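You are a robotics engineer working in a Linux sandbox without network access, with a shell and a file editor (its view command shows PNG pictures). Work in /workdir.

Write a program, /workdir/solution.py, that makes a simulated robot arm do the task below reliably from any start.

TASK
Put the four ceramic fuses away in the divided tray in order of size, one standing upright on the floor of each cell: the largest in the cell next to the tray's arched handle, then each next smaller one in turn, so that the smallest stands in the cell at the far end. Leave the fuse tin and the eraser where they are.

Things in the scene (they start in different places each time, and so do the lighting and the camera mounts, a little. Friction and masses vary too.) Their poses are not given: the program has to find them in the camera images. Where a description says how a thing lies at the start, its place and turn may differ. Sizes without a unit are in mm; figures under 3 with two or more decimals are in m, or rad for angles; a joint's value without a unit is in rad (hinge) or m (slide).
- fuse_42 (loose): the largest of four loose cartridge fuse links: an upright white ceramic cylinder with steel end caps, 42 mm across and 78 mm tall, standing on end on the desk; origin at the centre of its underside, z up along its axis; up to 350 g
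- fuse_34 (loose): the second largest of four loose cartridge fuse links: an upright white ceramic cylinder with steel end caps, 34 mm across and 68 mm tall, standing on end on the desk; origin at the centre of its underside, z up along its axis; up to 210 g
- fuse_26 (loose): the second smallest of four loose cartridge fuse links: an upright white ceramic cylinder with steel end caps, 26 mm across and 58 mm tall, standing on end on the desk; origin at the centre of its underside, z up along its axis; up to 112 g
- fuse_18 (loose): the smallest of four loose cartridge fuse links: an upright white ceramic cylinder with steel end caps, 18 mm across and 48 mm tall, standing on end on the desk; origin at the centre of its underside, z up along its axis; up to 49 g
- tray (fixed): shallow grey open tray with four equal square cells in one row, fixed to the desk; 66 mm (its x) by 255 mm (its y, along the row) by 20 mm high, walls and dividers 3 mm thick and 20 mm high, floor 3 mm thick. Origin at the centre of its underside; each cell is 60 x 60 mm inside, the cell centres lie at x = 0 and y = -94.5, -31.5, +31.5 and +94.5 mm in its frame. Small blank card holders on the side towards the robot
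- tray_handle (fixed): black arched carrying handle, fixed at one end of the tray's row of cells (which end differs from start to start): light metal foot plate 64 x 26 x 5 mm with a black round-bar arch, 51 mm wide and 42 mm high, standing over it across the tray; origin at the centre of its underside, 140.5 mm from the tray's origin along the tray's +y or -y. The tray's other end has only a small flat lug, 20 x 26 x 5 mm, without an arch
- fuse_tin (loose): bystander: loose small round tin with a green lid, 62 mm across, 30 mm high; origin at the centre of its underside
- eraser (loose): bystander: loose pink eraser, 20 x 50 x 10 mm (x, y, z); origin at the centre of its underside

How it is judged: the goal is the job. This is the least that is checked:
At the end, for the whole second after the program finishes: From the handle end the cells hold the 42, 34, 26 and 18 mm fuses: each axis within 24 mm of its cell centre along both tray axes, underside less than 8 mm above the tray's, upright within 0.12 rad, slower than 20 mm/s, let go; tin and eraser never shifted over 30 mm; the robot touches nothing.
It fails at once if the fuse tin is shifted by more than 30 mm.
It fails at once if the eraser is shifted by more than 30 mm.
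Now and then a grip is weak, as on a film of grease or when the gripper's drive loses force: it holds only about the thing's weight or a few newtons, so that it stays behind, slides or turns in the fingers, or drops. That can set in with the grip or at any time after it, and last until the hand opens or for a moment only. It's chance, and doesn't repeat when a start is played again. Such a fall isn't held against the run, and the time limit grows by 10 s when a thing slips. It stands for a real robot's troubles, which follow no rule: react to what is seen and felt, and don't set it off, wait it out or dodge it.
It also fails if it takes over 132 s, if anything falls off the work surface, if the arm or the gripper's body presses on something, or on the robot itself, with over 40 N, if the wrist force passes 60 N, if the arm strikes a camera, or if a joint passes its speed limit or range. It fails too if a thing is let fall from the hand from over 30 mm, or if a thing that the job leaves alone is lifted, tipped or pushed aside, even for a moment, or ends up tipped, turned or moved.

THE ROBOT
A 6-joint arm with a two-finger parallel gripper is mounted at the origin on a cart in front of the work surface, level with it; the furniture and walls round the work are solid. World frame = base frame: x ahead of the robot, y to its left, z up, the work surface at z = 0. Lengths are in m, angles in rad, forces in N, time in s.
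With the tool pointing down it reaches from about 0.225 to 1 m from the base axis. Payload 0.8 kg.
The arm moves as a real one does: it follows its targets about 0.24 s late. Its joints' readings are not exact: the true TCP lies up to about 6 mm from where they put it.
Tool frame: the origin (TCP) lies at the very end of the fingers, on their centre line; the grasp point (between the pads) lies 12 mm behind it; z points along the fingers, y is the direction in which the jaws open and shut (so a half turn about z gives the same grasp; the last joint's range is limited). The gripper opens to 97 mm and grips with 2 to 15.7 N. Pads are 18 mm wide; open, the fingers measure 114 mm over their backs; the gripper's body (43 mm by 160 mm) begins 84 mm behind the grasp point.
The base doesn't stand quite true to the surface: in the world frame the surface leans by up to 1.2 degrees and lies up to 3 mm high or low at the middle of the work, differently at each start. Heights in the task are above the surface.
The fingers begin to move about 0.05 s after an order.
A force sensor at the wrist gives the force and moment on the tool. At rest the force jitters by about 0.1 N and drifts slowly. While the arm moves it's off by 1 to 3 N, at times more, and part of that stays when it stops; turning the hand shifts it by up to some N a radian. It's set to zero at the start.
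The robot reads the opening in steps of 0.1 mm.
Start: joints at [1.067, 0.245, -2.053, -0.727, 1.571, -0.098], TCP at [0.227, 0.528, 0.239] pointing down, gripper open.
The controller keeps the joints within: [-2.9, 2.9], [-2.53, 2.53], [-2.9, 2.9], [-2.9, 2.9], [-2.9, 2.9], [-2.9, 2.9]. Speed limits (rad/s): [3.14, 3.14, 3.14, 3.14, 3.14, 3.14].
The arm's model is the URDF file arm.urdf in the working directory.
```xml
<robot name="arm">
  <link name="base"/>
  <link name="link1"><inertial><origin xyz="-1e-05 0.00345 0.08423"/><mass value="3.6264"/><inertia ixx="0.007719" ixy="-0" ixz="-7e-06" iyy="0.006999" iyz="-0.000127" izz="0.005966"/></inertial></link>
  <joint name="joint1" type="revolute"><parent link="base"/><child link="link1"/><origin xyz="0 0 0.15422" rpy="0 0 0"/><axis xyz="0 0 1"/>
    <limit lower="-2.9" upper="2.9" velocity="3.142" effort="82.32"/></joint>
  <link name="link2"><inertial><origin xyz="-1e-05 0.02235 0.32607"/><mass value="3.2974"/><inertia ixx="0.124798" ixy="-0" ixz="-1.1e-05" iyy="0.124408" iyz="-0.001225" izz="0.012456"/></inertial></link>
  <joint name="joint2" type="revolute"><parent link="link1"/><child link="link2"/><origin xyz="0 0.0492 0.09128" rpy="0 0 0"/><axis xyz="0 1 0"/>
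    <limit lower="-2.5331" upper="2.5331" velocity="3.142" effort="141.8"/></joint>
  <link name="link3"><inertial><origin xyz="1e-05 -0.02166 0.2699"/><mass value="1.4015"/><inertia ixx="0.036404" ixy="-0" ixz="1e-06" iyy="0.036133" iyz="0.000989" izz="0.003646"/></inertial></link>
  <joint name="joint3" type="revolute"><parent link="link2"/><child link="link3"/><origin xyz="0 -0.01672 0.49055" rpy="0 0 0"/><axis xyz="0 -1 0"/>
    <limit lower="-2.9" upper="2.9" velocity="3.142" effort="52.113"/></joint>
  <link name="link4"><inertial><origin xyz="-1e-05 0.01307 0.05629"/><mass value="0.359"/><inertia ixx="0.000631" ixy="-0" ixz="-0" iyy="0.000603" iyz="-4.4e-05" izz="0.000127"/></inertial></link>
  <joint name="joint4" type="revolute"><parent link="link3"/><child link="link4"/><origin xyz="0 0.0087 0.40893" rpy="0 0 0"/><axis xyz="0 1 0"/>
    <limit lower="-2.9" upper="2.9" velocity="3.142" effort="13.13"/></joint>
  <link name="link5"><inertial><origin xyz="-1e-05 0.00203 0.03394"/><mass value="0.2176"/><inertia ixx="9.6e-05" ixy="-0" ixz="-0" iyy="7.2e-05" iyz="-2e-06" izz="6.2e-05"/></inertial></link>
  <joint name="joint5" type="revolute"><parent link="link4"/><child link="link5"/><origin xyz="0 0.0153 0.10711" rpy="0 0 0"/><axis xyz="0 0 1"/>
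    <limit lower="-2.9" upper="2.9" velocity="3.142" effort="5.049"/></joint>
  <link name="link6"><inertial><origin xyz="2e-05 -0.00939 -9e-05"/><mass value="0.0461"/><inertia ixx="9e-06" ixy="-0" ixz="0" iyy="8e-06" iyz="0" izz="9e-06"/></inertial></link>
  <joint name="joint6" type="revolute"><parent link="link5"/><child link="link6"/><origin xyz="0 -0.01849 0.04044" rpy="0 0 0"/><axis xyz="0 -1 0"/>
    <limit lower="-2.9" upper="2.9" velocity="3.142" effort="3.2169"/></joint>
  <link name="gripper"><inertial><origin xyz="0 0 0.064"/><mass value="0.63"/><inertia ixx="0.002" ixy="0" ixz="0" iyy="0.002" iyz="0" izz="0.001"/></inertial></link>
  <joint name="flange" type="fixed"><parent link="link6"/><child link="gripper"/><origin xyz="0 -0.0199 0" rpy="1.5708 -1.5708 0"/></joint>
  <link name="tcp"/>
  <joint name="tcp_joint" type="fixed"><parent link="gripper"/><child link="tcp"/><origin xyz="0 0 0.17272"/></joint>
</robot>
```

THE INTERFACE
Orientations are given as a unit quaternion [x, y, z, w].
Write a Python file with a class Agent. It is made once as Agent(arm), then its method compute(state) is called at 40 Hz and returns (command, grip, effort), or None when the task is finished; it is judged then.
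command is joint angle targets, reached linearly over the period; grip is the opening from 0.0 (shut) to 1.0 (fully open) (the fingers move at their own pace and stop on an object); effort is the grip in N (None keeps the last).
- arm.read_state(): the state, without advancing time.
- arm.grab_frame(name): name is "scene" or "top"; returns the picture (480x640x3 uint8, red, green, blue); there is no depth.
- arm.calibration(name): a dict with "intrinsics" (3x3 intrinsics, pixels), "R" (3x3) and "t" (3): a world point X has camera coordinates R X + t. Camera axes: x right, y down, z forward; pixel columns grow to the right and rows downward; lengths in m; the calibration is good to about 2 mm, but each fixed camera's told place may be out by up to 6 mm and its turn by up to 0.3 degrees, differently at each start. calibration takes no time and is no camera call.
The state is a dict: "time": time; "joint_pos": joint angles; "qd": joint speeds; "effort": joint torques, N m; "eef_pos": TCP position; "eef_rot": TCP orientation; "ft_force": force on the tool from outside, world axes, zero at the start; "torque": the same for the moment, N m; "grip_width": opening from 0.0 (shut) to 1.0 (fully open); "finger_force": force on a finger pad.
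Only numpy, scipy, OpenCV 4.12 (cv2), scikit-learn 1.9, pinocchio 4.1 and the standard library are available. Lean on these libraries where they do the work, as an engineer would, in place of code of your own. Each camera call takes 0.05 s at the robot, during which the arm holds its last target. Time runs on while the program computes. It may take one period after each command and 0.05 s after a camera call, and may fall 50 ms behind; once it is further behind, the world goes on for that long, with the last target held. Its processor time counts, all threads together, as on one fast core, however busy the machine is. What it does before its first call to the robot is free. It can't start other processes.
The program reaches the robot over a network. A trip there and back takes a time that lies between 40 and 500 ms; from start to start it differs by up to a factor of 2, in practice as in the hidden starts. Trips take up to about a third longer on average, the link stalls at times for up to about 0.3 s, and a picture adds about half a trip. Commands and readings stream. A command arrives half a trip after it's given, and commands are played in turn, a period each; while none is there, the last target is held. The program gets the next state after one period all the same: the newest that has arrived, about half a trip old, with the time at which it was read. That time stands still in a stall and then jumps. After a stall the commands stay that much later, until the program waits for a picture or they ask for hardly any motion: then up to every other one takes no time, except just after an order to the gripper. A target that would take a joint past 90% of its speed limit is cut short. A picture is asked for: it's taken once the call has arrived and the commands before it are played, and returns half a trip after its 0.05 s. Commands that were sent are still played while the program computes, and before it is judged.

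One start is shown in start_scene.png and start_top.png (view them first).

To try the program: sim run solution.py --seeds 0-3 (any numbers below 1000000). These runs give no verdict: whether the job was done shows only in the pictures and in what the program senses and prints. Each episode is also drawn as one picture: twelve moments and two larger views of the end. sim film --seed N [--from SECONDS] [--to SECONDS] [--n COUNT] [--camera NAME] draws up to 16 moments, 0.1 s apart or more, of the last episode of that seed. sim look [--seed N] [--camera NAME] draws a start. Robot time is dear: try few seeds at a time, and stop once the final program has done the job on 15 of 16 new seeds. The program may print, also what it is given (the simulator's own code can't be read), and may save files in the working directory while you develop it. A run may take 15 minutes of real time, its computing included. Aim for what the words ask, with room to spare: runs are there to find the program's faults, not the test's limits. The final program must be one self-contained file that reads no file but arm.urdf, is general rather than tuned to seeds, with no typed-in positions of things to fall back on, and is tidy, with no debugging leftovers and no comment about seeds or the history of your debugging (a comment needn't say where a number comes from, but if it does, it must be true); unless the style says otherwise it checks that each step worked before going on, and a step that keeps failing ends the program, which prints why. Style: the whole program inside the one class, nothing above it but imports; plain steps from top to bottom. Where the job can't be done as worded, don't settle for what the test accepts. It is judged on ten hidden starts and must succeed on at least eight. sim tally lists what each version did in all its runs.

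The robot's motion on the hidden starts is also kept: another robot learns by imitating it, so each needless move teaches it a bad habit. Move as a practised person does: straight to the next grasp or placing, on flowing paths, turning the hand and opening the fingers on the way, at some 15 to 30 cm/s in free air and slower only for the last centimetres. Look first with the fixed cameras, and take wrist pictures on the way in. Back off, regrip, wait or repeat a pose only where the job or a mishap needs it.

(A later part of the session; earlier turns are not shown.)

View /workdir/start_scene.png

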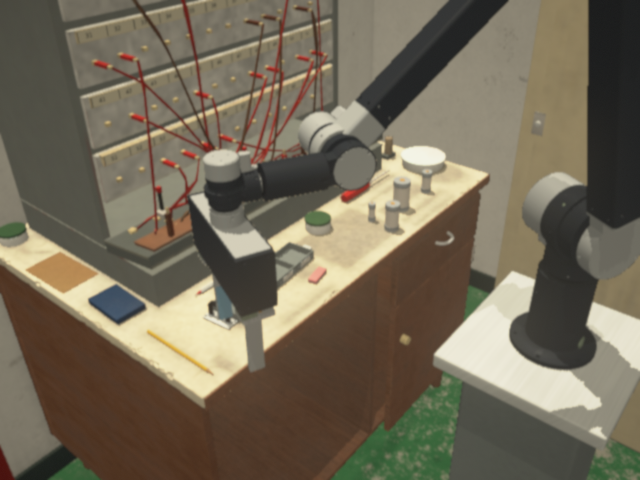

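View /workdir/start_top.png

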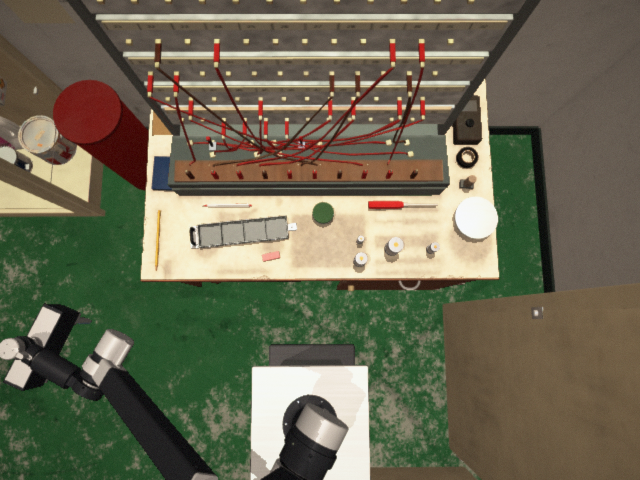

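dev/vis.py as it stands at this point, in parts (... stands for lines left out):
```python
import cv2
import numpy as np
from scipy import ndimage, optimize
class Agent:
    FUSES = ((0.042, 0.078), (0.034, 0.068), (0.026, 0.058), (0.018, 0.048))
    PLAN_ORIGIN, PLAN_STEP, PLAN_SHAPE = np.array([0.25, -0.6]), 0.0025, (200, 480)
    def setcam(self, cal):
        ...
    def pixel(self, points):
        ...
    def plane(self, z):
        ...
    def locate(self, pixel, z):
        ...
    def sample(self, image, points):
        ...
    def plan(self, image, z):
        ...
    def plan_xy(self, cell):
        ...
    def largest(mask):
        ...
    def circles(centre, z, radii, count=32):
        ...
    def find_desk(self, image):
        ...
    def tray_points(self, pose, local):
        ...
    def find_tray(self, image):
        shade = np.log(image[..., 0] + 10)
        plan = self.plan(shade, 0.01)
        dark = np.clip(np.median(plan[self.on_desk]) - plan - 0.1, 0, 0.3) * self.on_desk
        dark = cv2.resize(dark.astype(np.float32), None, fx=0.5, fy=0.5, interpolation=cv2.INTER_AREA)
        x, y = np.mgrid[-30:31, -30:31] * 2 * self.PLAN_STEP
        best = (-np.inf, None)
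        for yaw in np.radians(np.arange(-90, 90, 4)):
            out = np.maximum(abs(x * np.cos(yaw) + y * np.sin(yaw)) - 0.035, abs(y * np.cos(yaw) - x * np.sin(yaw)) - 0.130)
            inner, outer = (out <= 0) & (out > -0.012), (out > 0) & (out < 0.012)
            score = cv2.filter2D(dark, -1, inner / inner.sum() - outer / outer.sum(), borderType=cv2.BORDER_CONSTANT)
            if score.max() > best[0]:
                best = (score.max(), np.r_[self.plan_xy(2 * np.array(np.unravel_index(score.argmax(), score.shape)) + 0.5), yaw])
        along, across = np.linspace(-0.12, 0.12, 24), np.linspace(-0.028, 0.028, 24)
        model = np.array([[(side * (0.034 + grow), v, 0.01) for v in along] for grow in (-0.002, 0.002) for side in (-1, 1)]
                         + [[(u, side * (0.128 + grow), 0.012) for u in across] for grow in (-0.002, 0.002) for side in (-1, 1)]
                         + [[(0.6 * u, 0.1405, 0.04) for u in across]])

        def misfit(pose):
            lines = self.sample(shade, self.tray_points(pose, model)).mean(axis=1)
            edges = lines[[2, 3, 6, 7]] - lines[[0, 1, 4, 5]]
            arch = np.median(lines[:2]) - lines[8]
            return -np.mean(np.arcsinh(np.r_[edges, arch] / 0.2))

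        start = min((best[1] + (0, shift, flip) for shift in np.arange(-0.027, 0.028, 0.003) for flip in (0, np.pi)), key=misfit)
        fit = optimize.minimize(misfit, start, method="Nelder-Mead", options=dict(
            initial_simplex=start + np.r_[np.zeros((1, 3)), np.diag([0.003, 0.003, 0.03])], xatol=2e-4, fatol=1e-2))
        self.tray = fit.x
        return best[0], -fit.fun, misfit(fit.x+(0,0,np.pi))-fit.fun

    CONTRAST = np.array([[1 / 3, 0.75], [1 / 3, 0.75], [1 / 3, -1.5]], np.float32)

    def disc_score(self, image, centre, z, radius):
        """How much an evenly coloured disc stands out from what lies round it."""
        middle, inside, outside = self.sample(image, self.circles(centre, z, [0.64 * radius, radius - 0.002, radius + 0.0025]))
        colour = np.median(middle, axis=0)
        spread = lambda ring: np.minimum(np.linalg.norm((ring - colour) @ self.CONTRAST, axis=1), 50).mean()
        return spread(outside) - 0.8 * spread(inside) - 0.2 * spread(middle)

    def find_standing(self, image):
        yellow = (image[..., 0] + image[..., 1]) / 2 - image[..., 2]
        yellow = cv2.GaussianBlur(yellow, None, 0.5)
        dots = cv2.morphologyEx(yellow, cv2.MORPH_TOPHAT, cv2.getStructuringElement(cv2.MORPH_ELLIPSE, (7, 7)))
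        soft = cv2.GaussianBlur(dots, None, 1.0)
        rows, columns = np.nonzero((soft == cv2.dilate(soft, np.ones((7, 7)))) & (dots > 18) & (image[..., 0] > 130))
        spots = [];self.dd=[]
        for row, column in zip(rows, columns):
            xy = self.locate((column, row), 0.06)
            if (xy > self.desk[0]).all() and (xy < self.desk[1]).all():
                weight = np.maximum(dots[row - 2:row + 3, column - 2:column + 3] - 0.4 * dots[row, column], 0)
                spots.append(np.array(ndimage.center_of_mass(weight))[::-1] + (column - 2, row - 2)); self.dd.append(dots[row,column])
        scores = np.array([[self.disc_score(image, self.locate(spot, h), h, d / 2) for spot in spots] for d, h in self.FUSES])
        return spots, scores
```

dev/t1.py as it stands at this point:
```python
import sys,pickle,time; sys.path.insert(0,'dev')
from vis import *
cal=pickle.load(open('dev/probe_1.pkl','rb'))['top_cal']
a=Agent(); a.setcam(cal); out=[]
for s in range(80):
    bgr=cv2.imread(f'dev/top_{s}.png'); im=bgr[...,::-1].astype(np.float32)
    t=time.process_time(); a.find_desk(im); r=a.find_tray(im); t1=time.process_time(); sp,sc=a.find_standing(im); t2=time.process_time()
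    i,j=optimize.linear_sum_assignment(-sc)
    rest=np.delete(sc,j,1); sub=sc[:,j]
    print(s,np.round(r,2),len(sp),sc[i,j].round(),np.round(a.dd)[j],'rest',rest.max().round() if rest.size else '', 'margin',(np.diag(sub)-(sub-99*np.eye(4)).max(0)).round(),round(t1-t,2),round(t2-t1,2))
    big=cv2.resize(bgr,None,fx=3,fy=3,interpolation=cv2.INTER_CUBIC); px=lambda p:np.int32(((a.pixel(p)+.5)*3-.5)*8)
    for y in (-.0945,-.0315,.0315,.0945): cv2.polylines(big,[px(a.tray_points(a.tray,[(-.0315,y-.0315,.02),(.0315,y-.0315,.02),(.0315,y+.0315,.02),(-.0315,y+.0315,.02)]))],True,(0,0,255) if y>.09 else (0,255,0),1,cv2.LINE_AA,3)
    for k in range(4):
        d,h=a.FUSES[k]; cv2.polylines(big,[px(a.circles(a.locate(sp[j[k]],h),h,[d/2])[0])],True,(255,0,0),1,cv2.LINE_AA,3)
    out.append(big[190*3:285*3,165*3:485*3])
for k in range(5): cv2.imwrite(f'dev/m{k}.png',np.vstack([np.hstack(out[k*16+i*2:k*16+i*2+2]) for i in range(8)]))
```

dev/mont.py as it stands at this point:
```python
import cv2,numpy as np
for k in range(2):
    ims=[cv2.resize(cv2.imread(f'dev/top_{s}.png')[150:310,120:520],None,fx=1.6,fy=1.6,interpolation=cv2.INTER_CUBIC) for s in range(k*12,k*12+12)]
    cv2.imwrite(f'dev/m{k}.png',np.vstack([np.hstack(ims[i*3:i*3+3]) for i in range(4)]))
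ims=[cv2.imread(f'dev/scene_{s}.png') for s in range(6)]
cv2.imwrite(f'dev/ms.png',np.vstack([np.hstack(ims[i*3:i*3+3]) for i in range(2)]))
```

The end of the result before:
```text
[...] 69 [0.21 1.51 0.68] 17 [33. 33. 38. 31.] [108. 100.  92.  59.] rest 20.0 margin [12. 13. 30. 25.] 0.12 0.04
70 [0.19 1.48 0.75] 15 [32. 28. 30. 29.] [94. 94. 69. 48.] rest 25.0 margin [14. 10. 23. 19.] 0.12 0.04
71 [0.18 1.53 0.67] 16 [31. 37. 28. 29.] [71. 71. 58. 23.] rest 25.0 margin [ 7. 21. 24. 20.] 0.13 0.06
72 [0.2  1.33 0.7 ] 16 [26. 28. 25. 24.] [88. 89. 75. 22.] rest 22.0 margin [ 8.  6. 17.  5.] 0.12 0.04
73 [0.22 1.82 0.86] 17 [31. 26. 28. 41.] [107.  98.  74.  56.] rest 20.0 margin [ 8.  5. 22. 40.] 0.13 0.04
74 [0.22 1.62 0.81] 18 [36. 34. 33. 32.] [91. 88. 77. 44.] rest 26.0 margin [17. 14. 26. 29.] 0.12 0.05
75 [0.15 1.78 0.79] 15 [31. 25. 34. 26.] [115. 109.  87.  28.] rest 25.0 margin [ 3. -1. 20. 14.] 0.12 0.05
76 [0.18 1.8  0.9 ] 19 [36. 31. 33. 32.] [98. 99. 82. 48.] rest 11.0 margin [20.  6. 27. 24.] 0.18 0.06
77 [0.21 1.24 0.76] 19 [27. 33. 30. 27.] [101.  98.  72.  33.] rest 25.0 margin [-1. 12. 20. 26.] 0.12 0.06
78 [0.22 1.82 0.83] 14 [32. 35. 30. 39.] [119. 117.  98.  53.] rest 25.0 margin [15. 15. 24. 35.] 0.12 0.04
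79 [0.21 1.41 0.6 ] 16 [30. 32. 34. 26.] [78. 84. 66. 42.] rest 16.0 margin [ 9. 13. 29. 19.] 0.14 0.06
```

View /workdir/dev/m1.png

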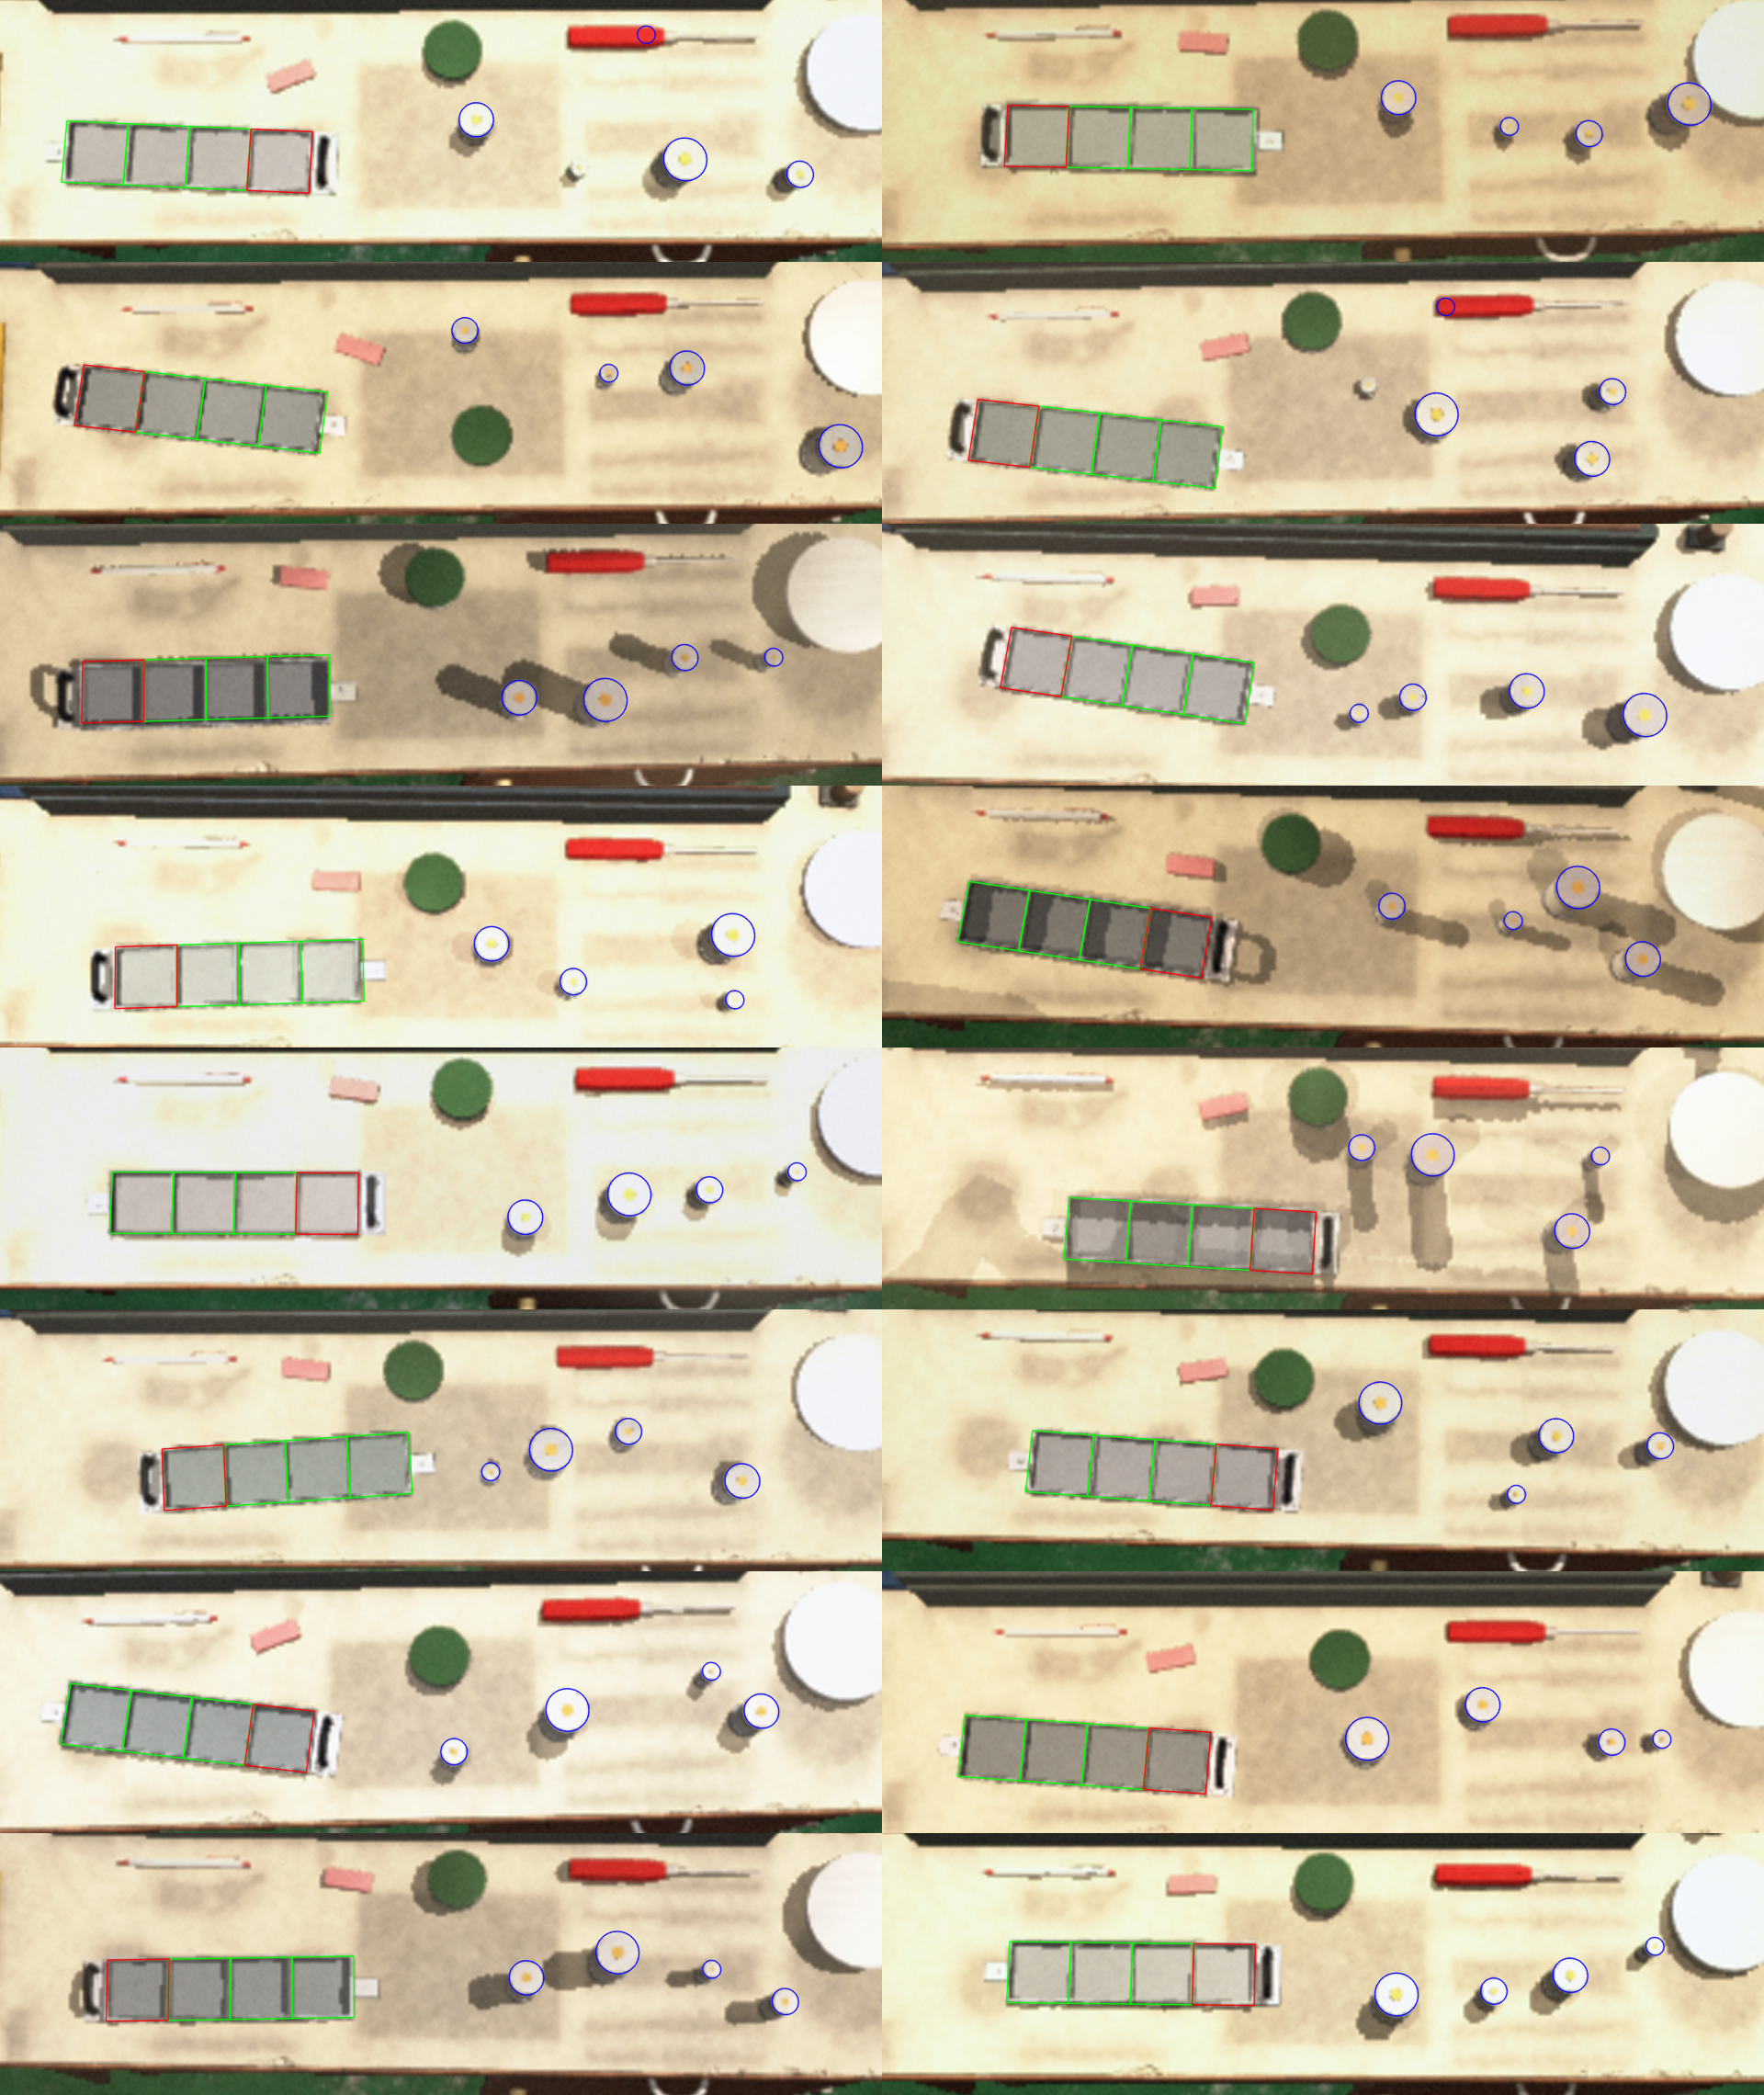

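```bash
cd /workdir; python - <<'E'
s=open('dev/vis.py').read()
s=s[:s.index('    def disc_score')]+'''    def disc_score(self, image, centre, z, radius):
        """How much a grey disc with a yellow dot at its centre stands out from what lies round it."""
        dot, middle, inside, outside = self.sample(image, self.circles(centre, z, [0, 0.64 * radius, radius - 0.0025, radius + 0.002]))
        colour = np.median(middle, axis=0)
        spread = lambda ring: np.minimum(np.linalg.norm((ring - colour) @ self.CONTRAST, axis=1), 50).mean()
        brass = min((dot[0] - np.percentile(middle,[30],axis=0)[0]*0 - colour) @ self.YELLOW, 40)
        return spread(outside) - 0.8 * spread(inside) - 0.2 * spread(middle) + 0.5 * brass - max(np.ptp(colour) - 40, 0)

    YELLOW = np.array([0.5, 0.5, -1], np.float32)

    def find_standing(self, image):
        yellow = image @ self.YELLOW
        dots = cv2.GaussianBlur(yellow, None, 0.7) - cv2.GaussianBlur(yellow, None, 1.6)
        ring = np.uint8(abs(np.hypot(*np.mgrid[-3:4, -3:4]) - 2.4) < 0.7)
        enclosed = yellow > cv2.dilate(yellow, ring) - 12
        rows, columns = np.nonzero((dots == cv2.dilate(dots, np.ones((3, 3)))) & (dots > 4) & enclosed & (image[..., 1] > 100))
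        spots = [];self.dd=[]
        for row, column in zip(rows, columns):
            xy = self.locate((column, row), 0.06)
            if (xy > self.desk[0]).all() and (xy < self.desk[1]).all():
                weight = np.maximum(dots[row - 2:row + 3, column - 2:column + 3], 0)*(np.hypot(*np.mgrid[-2:3, -2:3])<(2.5 if dots[row,column]>16 else 1.5))
                spots.append(np.array(ndimage.center_of_mass(weight))[::-1] + (column - 2, row - 2)); self.dd.append(dots[row,column])
        scores = np.array([[self.disc_score(image, self.locate(spot, h), h, d / 2) for spot in spots] for d, h in self.FUSES])
        return spots, scores
'''
s=s.replace(" - np.percentile(middle,[30],axis=0)[0]*0","")
open('dev/vis.py','w').write(s)
E
OMP_NUM_THREADS=1 python dev/t1.py | cut -d']' -f2-
```

```text
 231 [57. 60. 58. 55.] [38. 43. 41. 25.] rest 16.0 margin [27. 30. 31. 33.] 0.11 0.37
 256 [56. 55. 55. 48.] [34. 40. 36. 22.] rest 20.0 margin [26. 24. 28. 37.] 0.11 0.41
 236 [52. 54. 53. 49.] [38. 44. 43. 23.] rest 23.0 margin [18. 25. 24. 24.] 0.1 0.37
 230 [56. 54. 57. 58.] [39. 47. 45. 26.] rest 20.0 margin [28. 24. 31. 36.] 0.11 0.38
 259 [63. 56. 51. 43.] [44. 47. 44. 27.] rest 25.0 margin [36. 19. 27. 25.] 0.11 0.44
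 266 [53. 51. 55. 62.] [43. 47. 44. 18.] rest 26.0 margin [19.  3. 27. 35.] 0.1 0.42
 195 [54. 56. 45. 55.] [43. 46. 40. 26.] rest 23.0 margin [17. 10. 18. 33.] 0.1 0.3
 230 [50. 52. 58. 50.] [37. 42. 43. 22.] rest 34.0 margin [22. 18. 28. 28.] 0.1 0.35
 276 [57. 59. 58. 51.] [49. 56. 44. 24.] rest 24.0 margin [23. 14. 29. 28.] 0.1 0.42
 235 [50. 51. 57. 42.] [42. 48. 42. 25.] rest 23.0 margin [15.  8. 31. 21.] 0.11 0.37
 245 [57. 56. 57. 45.] [40. 47. 38. 27.] rest 15.0 margin [21. 26. 29. 24.] 0.1 0.38
 197 [56. 61. 55. 61.] [37. 42. 39. 19.] rest 23.0 margin [27. 31. 26. 33.] 0.11 0.32
 225 [59. 57. 54. 61.] [42. 51. 42. 17.] rest 24.0 margin [23. 18. 27. 45.] 0.11 0.35
 217 [60. 58. 62. 43.] [37. 44. 42. 25.] rest 17.0 margin [33. 23. 33. 21.] 0.1 0.36
 258 [58. 57. 54. 52.] [40. 45. 47. 28.] rest 19.0 margin [31. 26. 28. 25.] 0.12 0.42
 222 [57. 61. 55. 55.] [41. 45. 40. 18.] rest 25.0 margin [27. 17. 30. 40.] 0.11 0.36
 222 [52. 60. 51. 35.] [39. 48. 43. 24.] rest 23.0 margin [17. 14. 28. 13.] 0.11 0.36
 226 [54. 56. 52. 44.] [29. 37. 36. 22.] rest 37.0 margin [30. 27. 32. 29.] 0.11 0.44
 243 [55. 57. 59. 52.] [38. 47. 38. 26.] rest 15.0 margin [20. 27. 31. 37.] 0.11 0.42
 235 [54. 53. 51. 45.] [39. 46. 35. 23.] rest 37.0 margin [21. 21. 22. 25.] 0.12 0.41
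 197 [54. 55. 51. 44.] [32. 39. 30. 17.] rest 28.0 margin [21. 19. 25. 25.] 0.11 0.32
 243 [49. 51. 51. 50.] [39. 44. 39. 22.] rest 19.0 margin [14. 12. 21. 27.] 0.11 0.4
 263 [51. 58. 49. 57.] [47. 54. 38. 20.] rest 24.0 margin [14. 17. 22. 40.] 0.11 0.44
 214 [55. 58. 58. 55.] [34. 35. 33. 17.] rest 23.0 margin [24. 28. 27. 26.] 0.11 0.37
 244 [64. 62. 64. 55.] [46. 47. 48. 23.] rest 26.0 margin [28. 22. 37. 34.] 0.12 0.41
 189 [54. 53. 60. 44.] [36. 42. 36. 22.] rest 20.0 margin [20. 23. 31. 34.] 0.11 0.32
 220 [54. 54. 53. 59.] [41. 47. 39. 21.] rest 20.0 margin [19. 11. 26. 33.] 0.11 0.35
 216 [56. 54. 59. 50.] [42. 47. 44. 25.] rest 14.0 margin [17. 20. 30. 28.] 0.11 0.34
 225 [56. 58. 63. 56.] [50. 51. 46. 20.] rest 22.0 margin [24. 16. 34. 35.] 0.11 0.35
 257 [59. 59. 61. 61.] [43. 47. 39. 15.] rest 18.0 margin [22. 26. 30. 41.] 0.1 0.4
 186 [51. 57. 52. 52.] [39. 42. 36. 22.] rest 22.0 margin [17. 22. 20. 29.] 0.1 0.29
 244 [59. 58. 59. 58.] [48. 54. 41. 23.] rest 22.0 margin [22. 11. 30. 31.] 0.1 0.37
 206 [50. 59. 44. 48.] [40. 46. 39. 21.] rest 26.0 margin [17. 13. 14. 26.] 0.1 0.33
 225 [54. 55. 44. 39.] [42. 51. 47. 30.] rest 25.0 margin [24.  5. 14. 19.] 0.1 0.43
 255 [55. 60. 60. 62.] [36. 40. 41. 23.] rest 38.0 margin [25. 24. 30. 42.] 0.15 0.43
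 198 [50. 55. 52. 55.] [32. 38. 34. 23.] rest 38.0 margin [22. 27. 26. 23.] 0.1 0.29
 241 [54. 59. 60. 62.] [37. 43. 40. 23.] rest 25.0 margin [25. 24. 35. 36.] 0.11 0.35
 226 [55. 51. 55. 51.] [39. 46. 40. 25.] rest 21.0 margin [18. 18. 28. 29.] 0.1 0.32
 190 [55. 52. 59. 57.] [34. 38. 38. 23.] rest 34.0 margin [29. 22. 30. 27.] 0.1 0.28
 246 [56. 60. 62. 58.] [45. 50. 45. 21.] rest 29.0 margin [25. 16. 36. 33.] 0.1 0.35
 221 [55. 56. 52. 53.] [36. 40. 39. 20.] rest 18.0 margin [30. 26. 25. 31.] 0.1 0.32
 209 [50. 57. 56. 60.] [29. 41. 37. 24.] rest 12.0 margin [21. 29. 28. 39.] 0.11 0.36
 225 [55. 53. 62. 55.] [36. 43. 40. 25.] rest 29.0 margin [26. 10. 33. 34.] 0.11 0.35
 261 [47. 48. 48. 44.] [38. 43. 39. 27.] rest 24.0 margin [19. 23. 21. 25.] 0.11 0.45
 218 [49. 52. 50. 51.] [35. 40. 30. 20.] rest 20.0 margin [20. 23. 23. 35.] 0.14 0.41
 229 [57. 53. 56. 47.] [35. 42. 34. 26.] rest 19.0 margin [30. 23. 27. 26.] 0.11 0.38
 263 [57. 61. 61. 43.] [41. 46. 40. 25.] rest 23.0 margin [29. 21. 32. 21.] 0.1 0.43
 236 [61. 55. 60. 57.] [41. 46. 44. 25.] rest 19.0 margin [33. 24. 33. 33.] 0.11 0.38
 259 [56. 52. 54. 49.] [40. 43. 35. 20.] rest 17.0 margin [16. 18. 31. 42.] 0.11 0.46
 191 [50. 54. 56. 48.] [35. 40. 37. 25.] rest 21.0 margin [18. 21. 24. 22.] 0.12 0.44
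 219 [55. 57. 54. 53.] [34. 39. 36. 22.] rest 18.0 margin [19. 25. 28. 23.] 0.13 0.41
 279 [54. 53. 54. 49.] [40. 44. 38. 24.] rest 38.0 margin [22. 18. 26. 27.] 0.12 0.5
 242 [60. 60. 61. 57.] [41. 46. 43. 25.] rest 26.0 margin [28. 25. 33. 28.] 0.12 0.46
 234 [56. 59. 63. 57.] [39. 49. 39. 23.] rest 14.0 margin [22. 26. 33. 32.] 0.12 0.42
 200 [53. 48. 57. 41.] [40. 44. 41. 23.] rest 23.0 margin [18.  5. 32. 21.] 0.12 0.34
 245 [56. 55. 51. 54.] [40. 44. 38. 21.] rest 16.0 margin [17. 17. 24. 32.] 0.12 0.43
 224 [51. 52. 52. 49.] [40. 46. 43. 22.] rest 19.0 margin [17. 13. 23. 27.] 0.12 0.39
 217 [59. 59. 59. 53.] [42. 48. 43. 23.] rest 19.0 margin [26. 23. 31. 30.] 0.11 0.38
 168 [56. 57. 54. 53.] [36. 38. 34. 23.] rest 19.0 margin [23. 25. 26. 29.] 0.11 0.33
 240 [54. 60. 59. 44.] [44. 48. 46. 24.] rest 23.0 margin [19. 17. 35. 25.] 0.12 0.44
 217 [61. 59. 60. 57.] [37. 43. 39. 26.] rest 26.0 margin [33. 25. 31. 27.] 0.12 0.38
 217 [53. 57. 54. 63.] [48. 48. 47. 22.] rest 23.0 margin [22. 12. 24. 38.] 0.12 0.37
 242 [61. 62. 64. 60.] [43. 49. 47. 27.] rest 26.0 margin [30. 13. 36. 26.] 0.12 0.41
 207 [54. 51. 55. 48.] [36. 41. 40. 23.] rest 22.0 margin [17. 18. 26. 25.] 0.11 0.36
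 214 [49. 62. 46. 64.] [48. 52. 42. 20.] rest 25.0 margin [17. 13. 19. 37.] 0.11 0.36
 216 [55. 60. 54. 48.] [39. 46. 38. 21.] rest 17.0 margin [19. 19. 26. 24.] 0.11 0.38
 224 [53. 51. 57. 54.] [34. 44. 45. 16.] rest 24.0 margin [19. 18. 27. 36.] 0.12 0.4
 222 [56. 55. 58. 50.] [34. 38. 37. 20.] rest 19.0 margin [21. 24. 35. 32.] 0.12 0.39
 214 [58. 58. 55. 63.] [38. 45. 38. 24.] rest 23.0 margin [23. 22. 27. 37.] 0.12 0.39
 217 [57. 58. 61. 54.] [40. 46. 46. 28.] rest 16.0 margin [21. 22. 32. 27.] 0.12 0.4
 183 [57. 53. 53. 51.] [37. 44. 32. 22.] rest 20.0 margin [24. 16. 24. 21.] 0.12 0.33
 188 [54. 60. 52. 48.] [28. 31. 27. 19.] rest 19.0 margin [23. 30. 27. 36.] 0.11 0.34
 176 [50. 51. 47. 38.] [34. 39. 37. 23.] rest 14.0 margin [20. 24. 17. 13.] 0.12 0.32
 197 [56. 51. 51. 63.] [42. 44. 37. 25.] rest 20.0 margin [20.  9. 27. 40.] 0.12 0.35
 211 [59. 57. 56. 54.] [34. 40. 39. 21.] rest 19.0 margin [28. 26. 27. 32.] 0.12 0.41
 247 [57. 52. 59. 46.] [49. 53. 43. 25.] rest 23.0 margin [17. 14. 31. 27.] 0.13 0.47
 164 [59. 54. 56. 52.] [38. 45. 40. 23.] rest 20.0 margin [33. 11. 28. 23.] 0.13 0.32
 221 [55. 59. 53. 48.] [39. 44. 35. 17.] rest 14.0 margin [15. 28. 26. 29.] 0.13 0.41
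 170 [56. 60. 54. 62.] [47. 53. 48. 24.] rest 23.0 margin [27. 12. 26. 36.] 0.13 0.36
 197 [52. 55. 57. 48.] [30. 37. 33. 20.] rest 15.0 margin [24. 27. 30. 19.] 0.13 0.4
```

```bash
cd /workdir; cat > solution.py <<'E'
import cv2
import numpy as np
import pinocchio as pin
from scipy import ndimage, optimize
from scipy.spatial.transform import Rotation, Slerp


class Agent:
    PERIOD = 0.025
    FUSES = ((0.042, 0.078), (0.034, 0.068), (0.026, 0.058), (0.018, 0.048))
    CELLS = (0.0945, 0.0315, -0.0315, -0.0945)
    OPENING, EFFORT = 0.097, 15.7
    CAP_RADIUS, CAP_HEIGHT = 0.019, 0.247
    FAST, NEAR, CREEP, TURN = 0.26, 0.12, 0.025, 1.4
    PLAN_ORIGIN, PLAN_STEP, PLAN_SHAPE = np.array([0.25, -0.6]), 0.0025, (200, 480)
    YELLOW = np.array([0.5, 0.5, -1], np.float32)
    CONTRAST = np.array([[1 / 3, 0.75], [1 / 3, 0.75], [1 / 3, -1.5]], np.float32)

    def __init__(self, arm):
        cv2.setNumThreads(1)
        self.arm = arm
        self.model = pin.buildModelFromUrdf("arm.urdf")
        self.data = self.model.createData()
        self.tcp = self.model.getFrameId("tcp")
        self.steps = self.job()

    def compute(self, state):
        self.state = state
        try:
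            next(self.steps)
        except StopIteration:
            return None
        return self.joints, self.opening / self.OPENING, self.EFFORT

    def job(self):
        self.joints = np.array(self.state["joint_pos"])
        self.position, self.rotation = np.array(self.state["eef_pos"]), Rotation.from_quat(self.state["eef_rot"])
        self.opening = self.OPENING
        self.offsets = []
        calibration = self.arm.calibration("top")
        self.camera = calibration["intrinsics"] @ np.c_[calibration["R"], calibration["t"]]
        image = self.picture()
        self.find_desk(image)
        self.find_tray(image)
        self.fuses = self.find_standing(image)
        self.find_clutter(image)
        for k in range(4):
            yield from self.put_away(k)
        yield from self.move([(self.position + (0, 0, 0.07), self.rotation, self.NEAR)])
        yield from self.wait(0.3)
        self.picture()

    def put_away(self, k):
        d, h = self.FUSES[k]
        grip_z = h - (0.036, 0.034, 0.032, 0.028)[k]
        xy = self.fuses.pop(k)
        rotation = self.best_turn(np.r_[xy, grip_z], d + 0.028)
        hover = np.r_[xy + self.offset(xy), h + 0.02]
        route = self.route(hover, rotation, 0.0, 0.04)
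        if not self.offsets:
            yield from self.move(route, opening=d + 0.028)
            yield from self.wait(0.15)
            self.sight_wrist(self.picture())
            route = []
        target = np.r_[xy + self.offset(xy), grip_z]
        yield from self.move(route + [(np.r_[target[:2], h + 0.008], rotation, self.NEAR), (target, rotation, self.NEAR)], opening=d + 0.028)
        yield from self.wait(0.15)
        self.opening = 0.0
        yield from self.wait(0.5)
        self.sight_wrist(self.picture())
        yield from self.wait(0.2)
        cell = self.tray_points(self.tray, [0, self.CELLS[k], 0])[:2]
        rotation = self.best_turn(np.r_[cell, grip_z + 0.003], d + 0.012)
        hover = np.r_[cell + self.offset(cell), grip_z + 0.04]
        route = self.route(hover, rotation, grip_z, d / 2 + 0.01)
        if k == 0:
            yield from self.move(route)
            yield from self.wait(0.15)
            self.sight_wrist(self.picture())
            route = []
        xy = cell + self.offset(cell)
        forces = []

        def touched():
            forces.append(self.state["ft_force"][2])
            return self.position[2] < grip_z + 0.012 and forces[-1] > np.median(forces[-16:]) + 3
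        yield from self.move(route + [(np.r_[xy, grip_z + 0.018], rotation, self.NEAR), (np.r_[xy, grip_z - 0.02], rotation, self.CREEP)], until=touched)
        print(k, "contact", self.state["time"], self.state["eef_pos"][2] - grip_z, self.position[2] - grip_z, self.state["grip_width"] * 97)
        self.aim(np.r_[xy, self.state["eef_pos"][2]], rotation)
        yield from self.wait(0.3)
        self.opening = d + 0.012
        yield from self.wait(0.2)
        self.sight_wrist(self.picture())
        self.fuses[k] = cell

    # planning

    def obstacles(self):
        fuses = [(*xy, self.FUSES[k][0] / 2, self.FUSES[k][1]) for k, xy in self.fuses.items()]
        arch = [(*self.tray_points(self.tray, [u, 0.1405, 0])[:2], 0.005, 0.045) for u in np.linspace(-0.022, 0.022, 5)]
        return np.vstack([self.clutter, arch] + fuses)

    def clearance(self, position, rotation, opening):
        fingers = [(x, side * (opening / 2 + y), z) for x in (-0.009, 0, 0.009) for side in (-1, 1) for y, z in ((0.0085, 0), (0.011, -0.03))]
        body = [(x, y, z) for x in (-0.022, 0.022) for y in (-0.08, 0, 0.08) for z in (-0.096, -0.17)]
        points = position + rotation.apply(fingers + body)
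        things = self.obstacles()
        beside = np.linalg.norm(points[:, None, :2] - things[:, :2], axis=2) - things[:, 2]
        return min(np.maximum(beside, points[:, None, 2] - things[:, 3]).min(), self.desk[1, 0] - points[:, 0].max())

    @staticmethod
    def pointing_down(yaw):
        return Rotation.from_euler("yz", [np.pi, yaw])

    def best_turn(self, position, opening):
        def merit(rotation):
            turn = (rotation * self.rotation.inv()).magnitude()
            return min(self.clearance(position, rotation, opening), 0.018) - 0.002 * turn - 0.004 * rotation.as_matrix()[0, 1] ** 2
        return max((self.pointing_down(np.pi + yaw) for yaw in np.radians(np.arange(-80, 81, 10))), key=merit)

    def route(self, goal, rotation, hang, radius):
        start = self.position
        things = self.obstacles()
        share = np.linspace(0, 1, 25)
        line = start[:2] + share[:, None] * (goal[:2] - start[:2])
        near = np.linalg.norm(line[:, None] - things[:, :2], axis=2) < things[:, 2] + radius + 0.015
        height = np.maximum((near * things[:, 3]).max(axis=1), 0.02) + hang + 0.03
        height[0], height[-1] = max(height[0], start[2]), max(height[-1], goal[2])
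        height = np.minimum(np.maximum.accumulate(height), np.maximum.accumulate(height[::-1])[::-1])
        run = np.linalg.norm(goal[:2] - start[:2]) * abs(share[:, None] - share)
        height = (height - 0.5 * run).max(axis=1)
        turn = Slerp([0, 1], Rotation.concatenate([self.rotation, rotation]))
        return [(np.r_[line[i], height[i]], turn(share[i]), self.FAST if i else self.NEAR) for i in range(len(share))] + [(goal, rotation, self.NEAR)]

    # motion

    def aim(self, position, rotation):
        goal = pin.SE3(rotation.as_matrix(), position)
        joints = self.joints.copy()
        for _ in range(3):
            jacobian = pin.computeFrameJacobian(self.model, self.data, joints, self.tcp)
            error = pin.log6(pin.updateFramePlacement(self.model, self.data, self.tcp).actInv(goal)).vector
            joints += np.linalg.solve(jacobian.T @ jacobian + 1e-6 * np.eye(6), jacobian.T @ error)
        self.joints, self.position, self.rotation = joints, position, rotation

    def wait(self, seconds):
        for _ in range(round(seconds / self.PERIOD)):
            yield

    def move(self, waypoints, opening=None, until=None):
        positions = np.array([self.position] + [w[0] for w in waypoints])
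        rotations = Rotation.concatenate([self.rotation] + [w[1] for w in waypoints])
        spans = np.maximum(np.linalg.norm(np.diff(positions, axis=0), axis=1) / [w[2] for w in waypoints],
                           (rotations[1:] * rotations[:-1].inv()).magnitude() / self.TURN)
        times = np.r_[0, np.cumsum(spans + 1e-6)]
        window = np.hanning(15)[1:-1]
        ticks = np.clip(np.arange(1 - len(window), times[-1] / self.PERIOD + len(window)) * self.PERIOD, 0, times[-1])
        quats = Slerp(times, rotations)(ticks).as_quat()
        quats[1:] *= np.cumprod(np.sign((quats[1:] * quats[:-1]).sum(axis=1)))[:, None]
        columns = [np.interp(ticks, times, column) for column in positions.T] + list(quats.T)
        path = np.array([np.convolve(column, window / window.sum(), "valid") for column in columns]).T
        for i, pose in enumerate(path):
            if opening is not None and i * self.PERIOD > times[1] + 0.3:
                self.opening = opening
            self.aim(pose[:3], Rotation.from_quat(pose[3:]))
            yield
            if until and until():
                return True
        return False

    # vision

    def picture(self):
        image = self.arm.grab_frame("top").astype(np.float32)
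        self.state = self.arm.read_state()
        return image

    def offset(self, xy):
        if not self.offsets:
            return np.zeros(2)
        places, offsets = np.array(self.offsets).transpose(1, 0, 2)
        return np.average(offsets, axis=0, weights=1 / (((places - xy) ** 2).sum(axis=1) + 0.05 ** 2) ** 2)

    def sight_wrist(self, image):
        cap = self.state["eef_pos"] - self.CAP_HEIGHT * Rotation.from_quat(self.state["eef_rot"]).as_matrix()[:, 2]
        rings = self.circles([0, 0], 0, self.CAP_RADIUS + np.array([-0.008, -0.0015, 0.0015]))
        grey = image.mean(axis=2)
        shift = np.zeros(3)
        for step in (0.002, 0.0004):
            shifts = shift + step * np.mgrid[-10:11, -10:11, 0:1].reshape(3, -1).T
            middle, inside, outside = self.sample(grey, cap + shifts[:, None, None] + rings).transpose(1, 0, 2)
            level = np.median(middle, axis=1)[:, None]
            score = (np.minimum(abs(outside - level), 60) - np.minimum(abs(inside - level), 60)).mean(axis=1) * (level[:, 0] > 110)
            shift = shifts[score.argmax()]
        print("cap", cap.round(3), (shift * 1000).round(1), score.max().round(), ((self.state["eef_pos"] - self.position) * 1000).round(1))
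        self.offsets.append((cap[:2], -shift[:2]))

E
python - <<'E'
s=open('/workdir/dev/vis.py').read()
s=s[s.index('    def pixel'):]
s=s.replace("    CONTRAST = np.array([[1 / 3, 0.75], [1 / 3, 0.75], [1 / 3, -1.5]], np.float32)\n\n","").replace("    YELLOW = np.array([0.5, 0.5, -1], np.float32)\n\n","")
s=s.replace("dots > 4","dots > 10").replace(";self.dd=[]","").replace("; self.dd.append(dots[row,column])","")
s=s.replace("        return best[0], -fit.fun, misfit(fit.x+(0,0,np.pi))-fit.fun\n","")
s=s.replace("        return spots, scores\n","""        return {k: self.locate(spots[j], self.FUSES[k][1]) for k, j in zip(*optimize.linear_sum_assignment(-scores))}

    def find_clutter(self, image):
        red, green, blue = np.log(self.plan(image, 0.02) + 10).transpose(2, 0, 1)
        bluer, redder = [tint - np.median(tint[self.on_desk]) for tint in (blue - red, red - green)]
        mask = ndimage.binary_opening(self.on_desk & ((bluer > 0.08) | (abs(redder) > 0.15)), iterations=2)
        xy = self.plan_xy(2 * np.argwhere(mask[::2, ::2]))
        local = Rotation.from_euler("z", -self.tray[2]).apply(np.c_[xy - self.tray[:2], np.zeros(len(xy))])
        keep = (abs(local[:, :2]) > (0.04, 0.16)).any(axis=1)
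        for k, centre in self.fuses.items():
            d, h = self.FUSES[k]
            for z in (0, h / 2, h):
                keep &= np.linalg.norm(xy - self.locate(self.pixel(np.r_[centre, z]), 0.02), axis=1) > d / 2 + 0.004
        self.clutter = np.c_[xy[keep], np.tile([0.003, 0.03], (keep.sum(), 1))]
""")
open('/workdir/solution.py','a').write(s)
E
cat > dev/logger.py <<'E'

import pickle as _pk, os as _os, time as _tm
_Base = Agent
class Agent(_Base):
    def __init__(s, arm):
        super().__init__(arm); s._log=[]; s._pics=[]; s._id=None
    def picture(s,*a,**k):
        im=super().picture(*a,**k); s._pics.append((dict(s.state),im.astype(np.uint8))); return im
    def _save(s):
        cal={c:s.arm.calibration(c) for c in ('top','scene')}
        name='/workdir/dev/log_%d.pkl'%int(abs(cal['top']['t'][0])*1e7%1e5)
        _pk.dump(dict(log=s._log,pics=s._pics,cal=cal),open(name,'wb')); print('saved',name)
    def compute(s, st):
        try: r=super().compute(st)
        except Exception:
            import traceback; print(traceback.format_exc()); r=None
        s._log.append((dict(st),s.position.copy(),s.opening))
        if r is None: s._save()
        return r
E
cat > dev/run.sh <<'E'
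cd /workdir; cat solution.py $2 dev/logger.py > dev/logged.py; sim run dev/logged.py --seeds $1
E
cat > dev/t2.py <<'E'
import sys,pickle,time; sys.path.insert(0,'.')
from solution import *
cal=pickle.load(open('dev/probe_1.pkl','rb'))['top_cal']
a=Agent(None); a.camera=cal["intrinsics"] @ np.c_[cal["R"], cal["t"]]; out=[]
for s in range(32):
    bgr=cv2.imread(f'dev/top_{s}.png'); im=bgr[...,::-1].astype(np.float32)
    a.find_desk(im); a.find_tray(im); a.fuses=a.find_standing(im); a.find_clutter(im)
    for p in a.pixel(np.c_[a.clutter[:,:2],np.full(len(a.clutter),.02)]): bgr[int(p[1]+.5),int(p[0]+.5)]=(255,0,255)
    out.append(cv2.resize(bgr[185:290,140:505],None,fx=1.3,fy=1.3))
cv2.imwrite(f'dev/m0.png',np.vstack([np.hstack(out[i*4:i*4+4]) for i in range(8)]))
print(a.pointing_down(np.pi).as_matrix().round(2), Rotation.from_quat([.835,.55,0,0]).as_matrix().round(2))
E
python dev/t2.py
```

View /workdir/dev/m0.png

```text
[[ 1. -0. -0.]
 [-0. -1.  0.]
 [-0.  0. -1.]] [[ 0.39  0.92  0.  ]
 [ 0.92 -0.39  0.  ]
 [ 0.    0.   -1.  ]]
```

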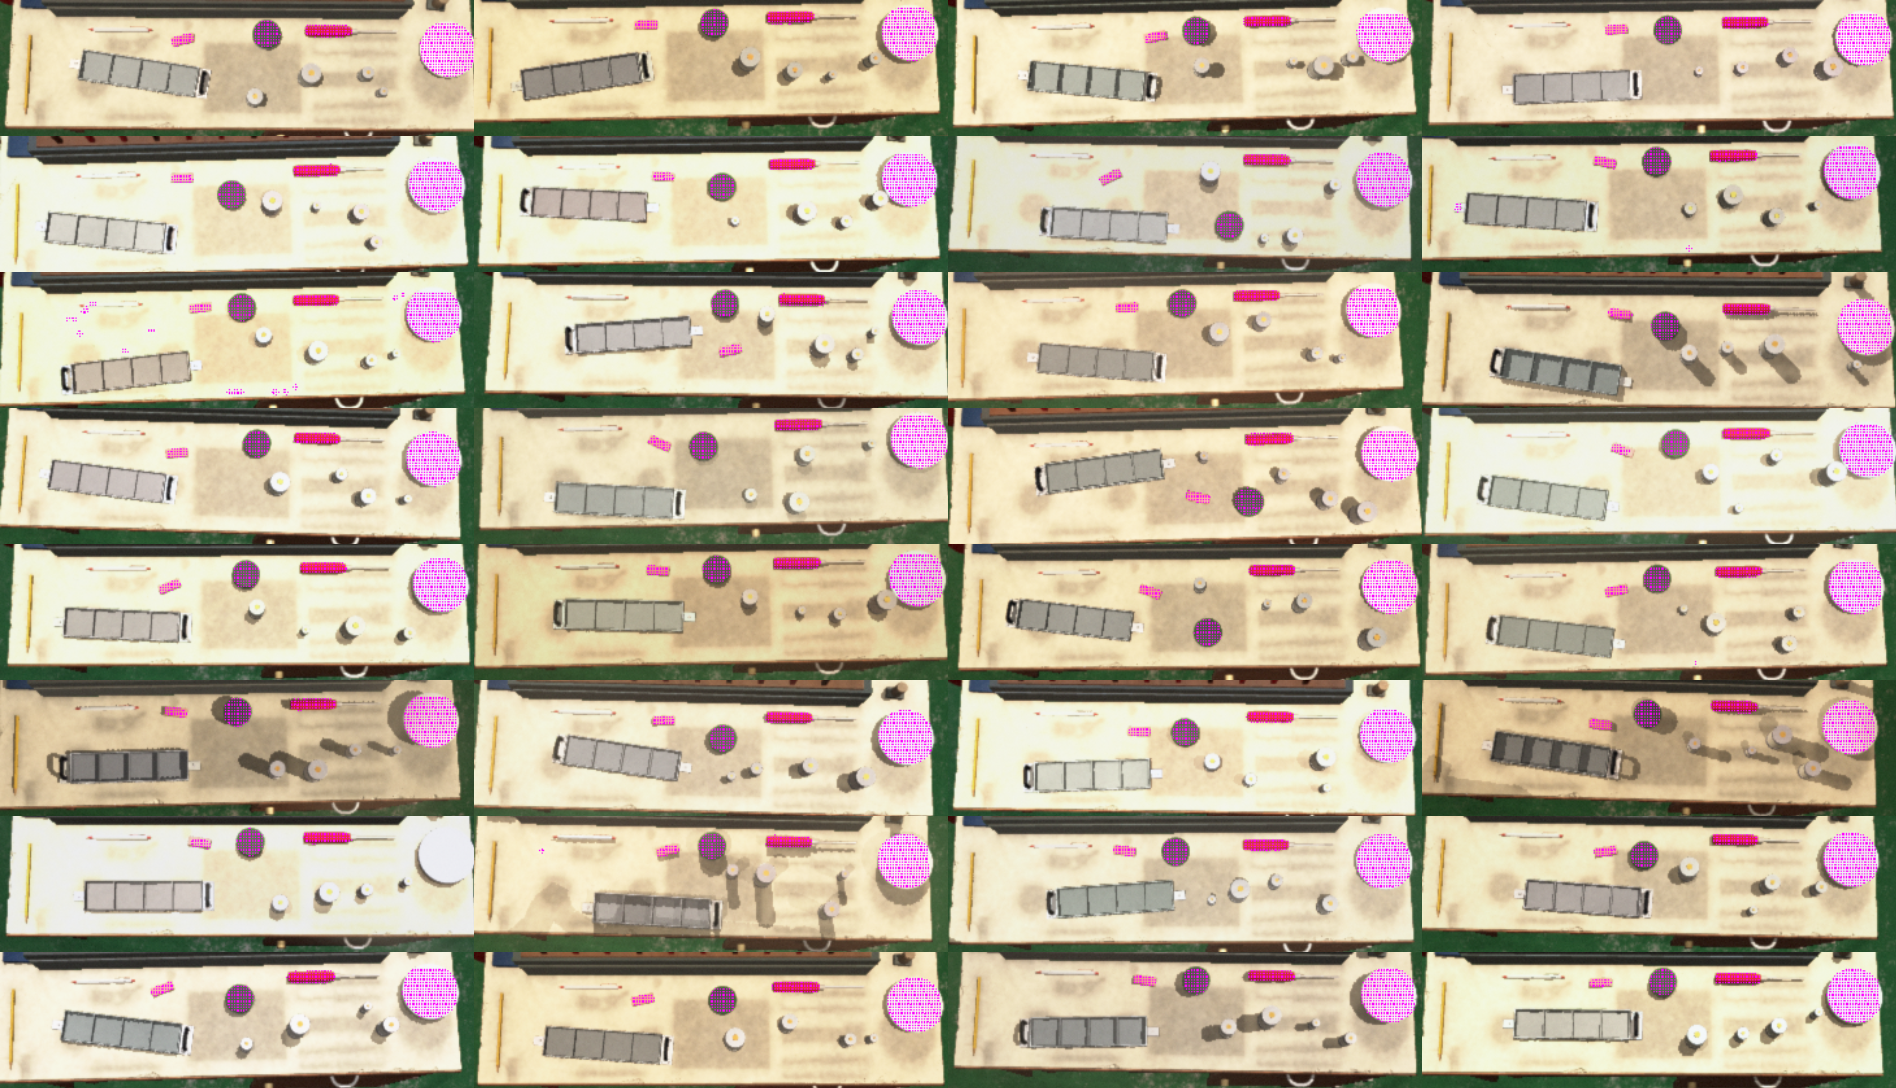

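```bash
cd /workdir; time bash dev/run.sh 0-1; ls pics
```

```text
seed 0: stopped at 2.69 s: the arm or the gripper's body pressed on something with over 40 N (arm upper on desk_c0) (2.69 s, 0.07 s of it while the program computed)
  peaks (forces smoothed over 0.04 s; joint_speed as a share of its limit): {'wrist_N': 4.08, 'joint_speed': 0.87}
seed 1: stopped at 2.47 s: joint 5 passed its speed limit (2.47 s, 0.06 s of it while the program computed)
  peaks (forces smoothed over 0.04 s; joint_speed as a share of its limit): {'wrist_N': 18.76, 'joint_speed': 1.81}
seed 0 drawn, picture: /workdir/pics/film_6_0.png
seed 1 drawn, picture: /workdir/pics/film_6_1.png
2 run
film_6_0.png
film_6_1.png

real	0m14.399s
user	0m0.057s
sys	0m0.015s
```

```bash
cd /workdir; python - <<'E'
s=open('solution.py').read()
s=s.replace("""            jacobian = pin.computeFrameJacobian(self.model, self.data, joints, self.tcp)
""","""            jacobian = pin.computeFrameJacobian(self.model, self.data, joints, self.tcp)
            pin.forwardKinematics(self.model, self.data, joints)
""")
open('solution.py','w').write(s)
E
cat > dev/fake.py <<'E'
import sys,pickle,time; sys.path.insert(0,'.')
from solution import *
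d=pickle.load(open('dev/probe_1.pkl','rb'))
class Arm:
    def grab_frame(s,n): return d[n]
    def calibration(s,n): return d[n+'_cal']
    def read_state(s): return s.st
arm=Arm(); arm.st=dict(d['st']); a=Agent(arm); Q=[];E=[];T=[]
a.sight_wrist=lambda im:a.offsets.append((np.zeros(2),np.zeros(2)))
m=a.model; dd=m.createData()
while True:
    t=time.process_time(); r=a.compute(arm.st); T.append(time.process_time()-t)
    if r is None: break
    pin.framesForwardKinematics(m,dd,r[0]); M=dd.oMf[a.tcp]; Q.append(r[0]); E.append(np.linalg.norm(M.translation-a.position))
    arm.st.update(time=len(Q)/40,eef_pos=M.translation.copy(),joint_pos=r[0])
Q=np.array(Q); print(len(Q)/40,max(E),abs(np.diff(Q,axis=0)).max(0)*40,Q.min(0),Q.max(0),np.sort(T)[-12:].round(3))
E
python dev/fake.py
```

```text
0 contact 9.6 -0.019999999999999928 -0.019999999999999997 97.04018227009114
1 contact 17.05 -0.02000000000000013 -0.02 97.04018227009114
2 contact 26.65 -0.020000000000000052 -0.02 97.04018227009114
3 contact 36.875 -0.019999999999999945 -0.02 97.04018227009114
38.6 6.422450679494141e-14 [6.46463622e-01 3.86265775e-01 5.00149627e-01 5.47918976e-01
 6.02487978e-04 6.01740897e-01] [-0.71129223  0.22426778 -2.58149888 -1.48722548  1.57025991 -1.06036175] [ 1.06657535  0.75052666 -2.05313805 -0.72614304  1.57079955  0.05470656] [0.001 0.002 0.002 0.005 0.015 0.015 0.015 0.015 0.015 0.015 0.016 0.213]
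```

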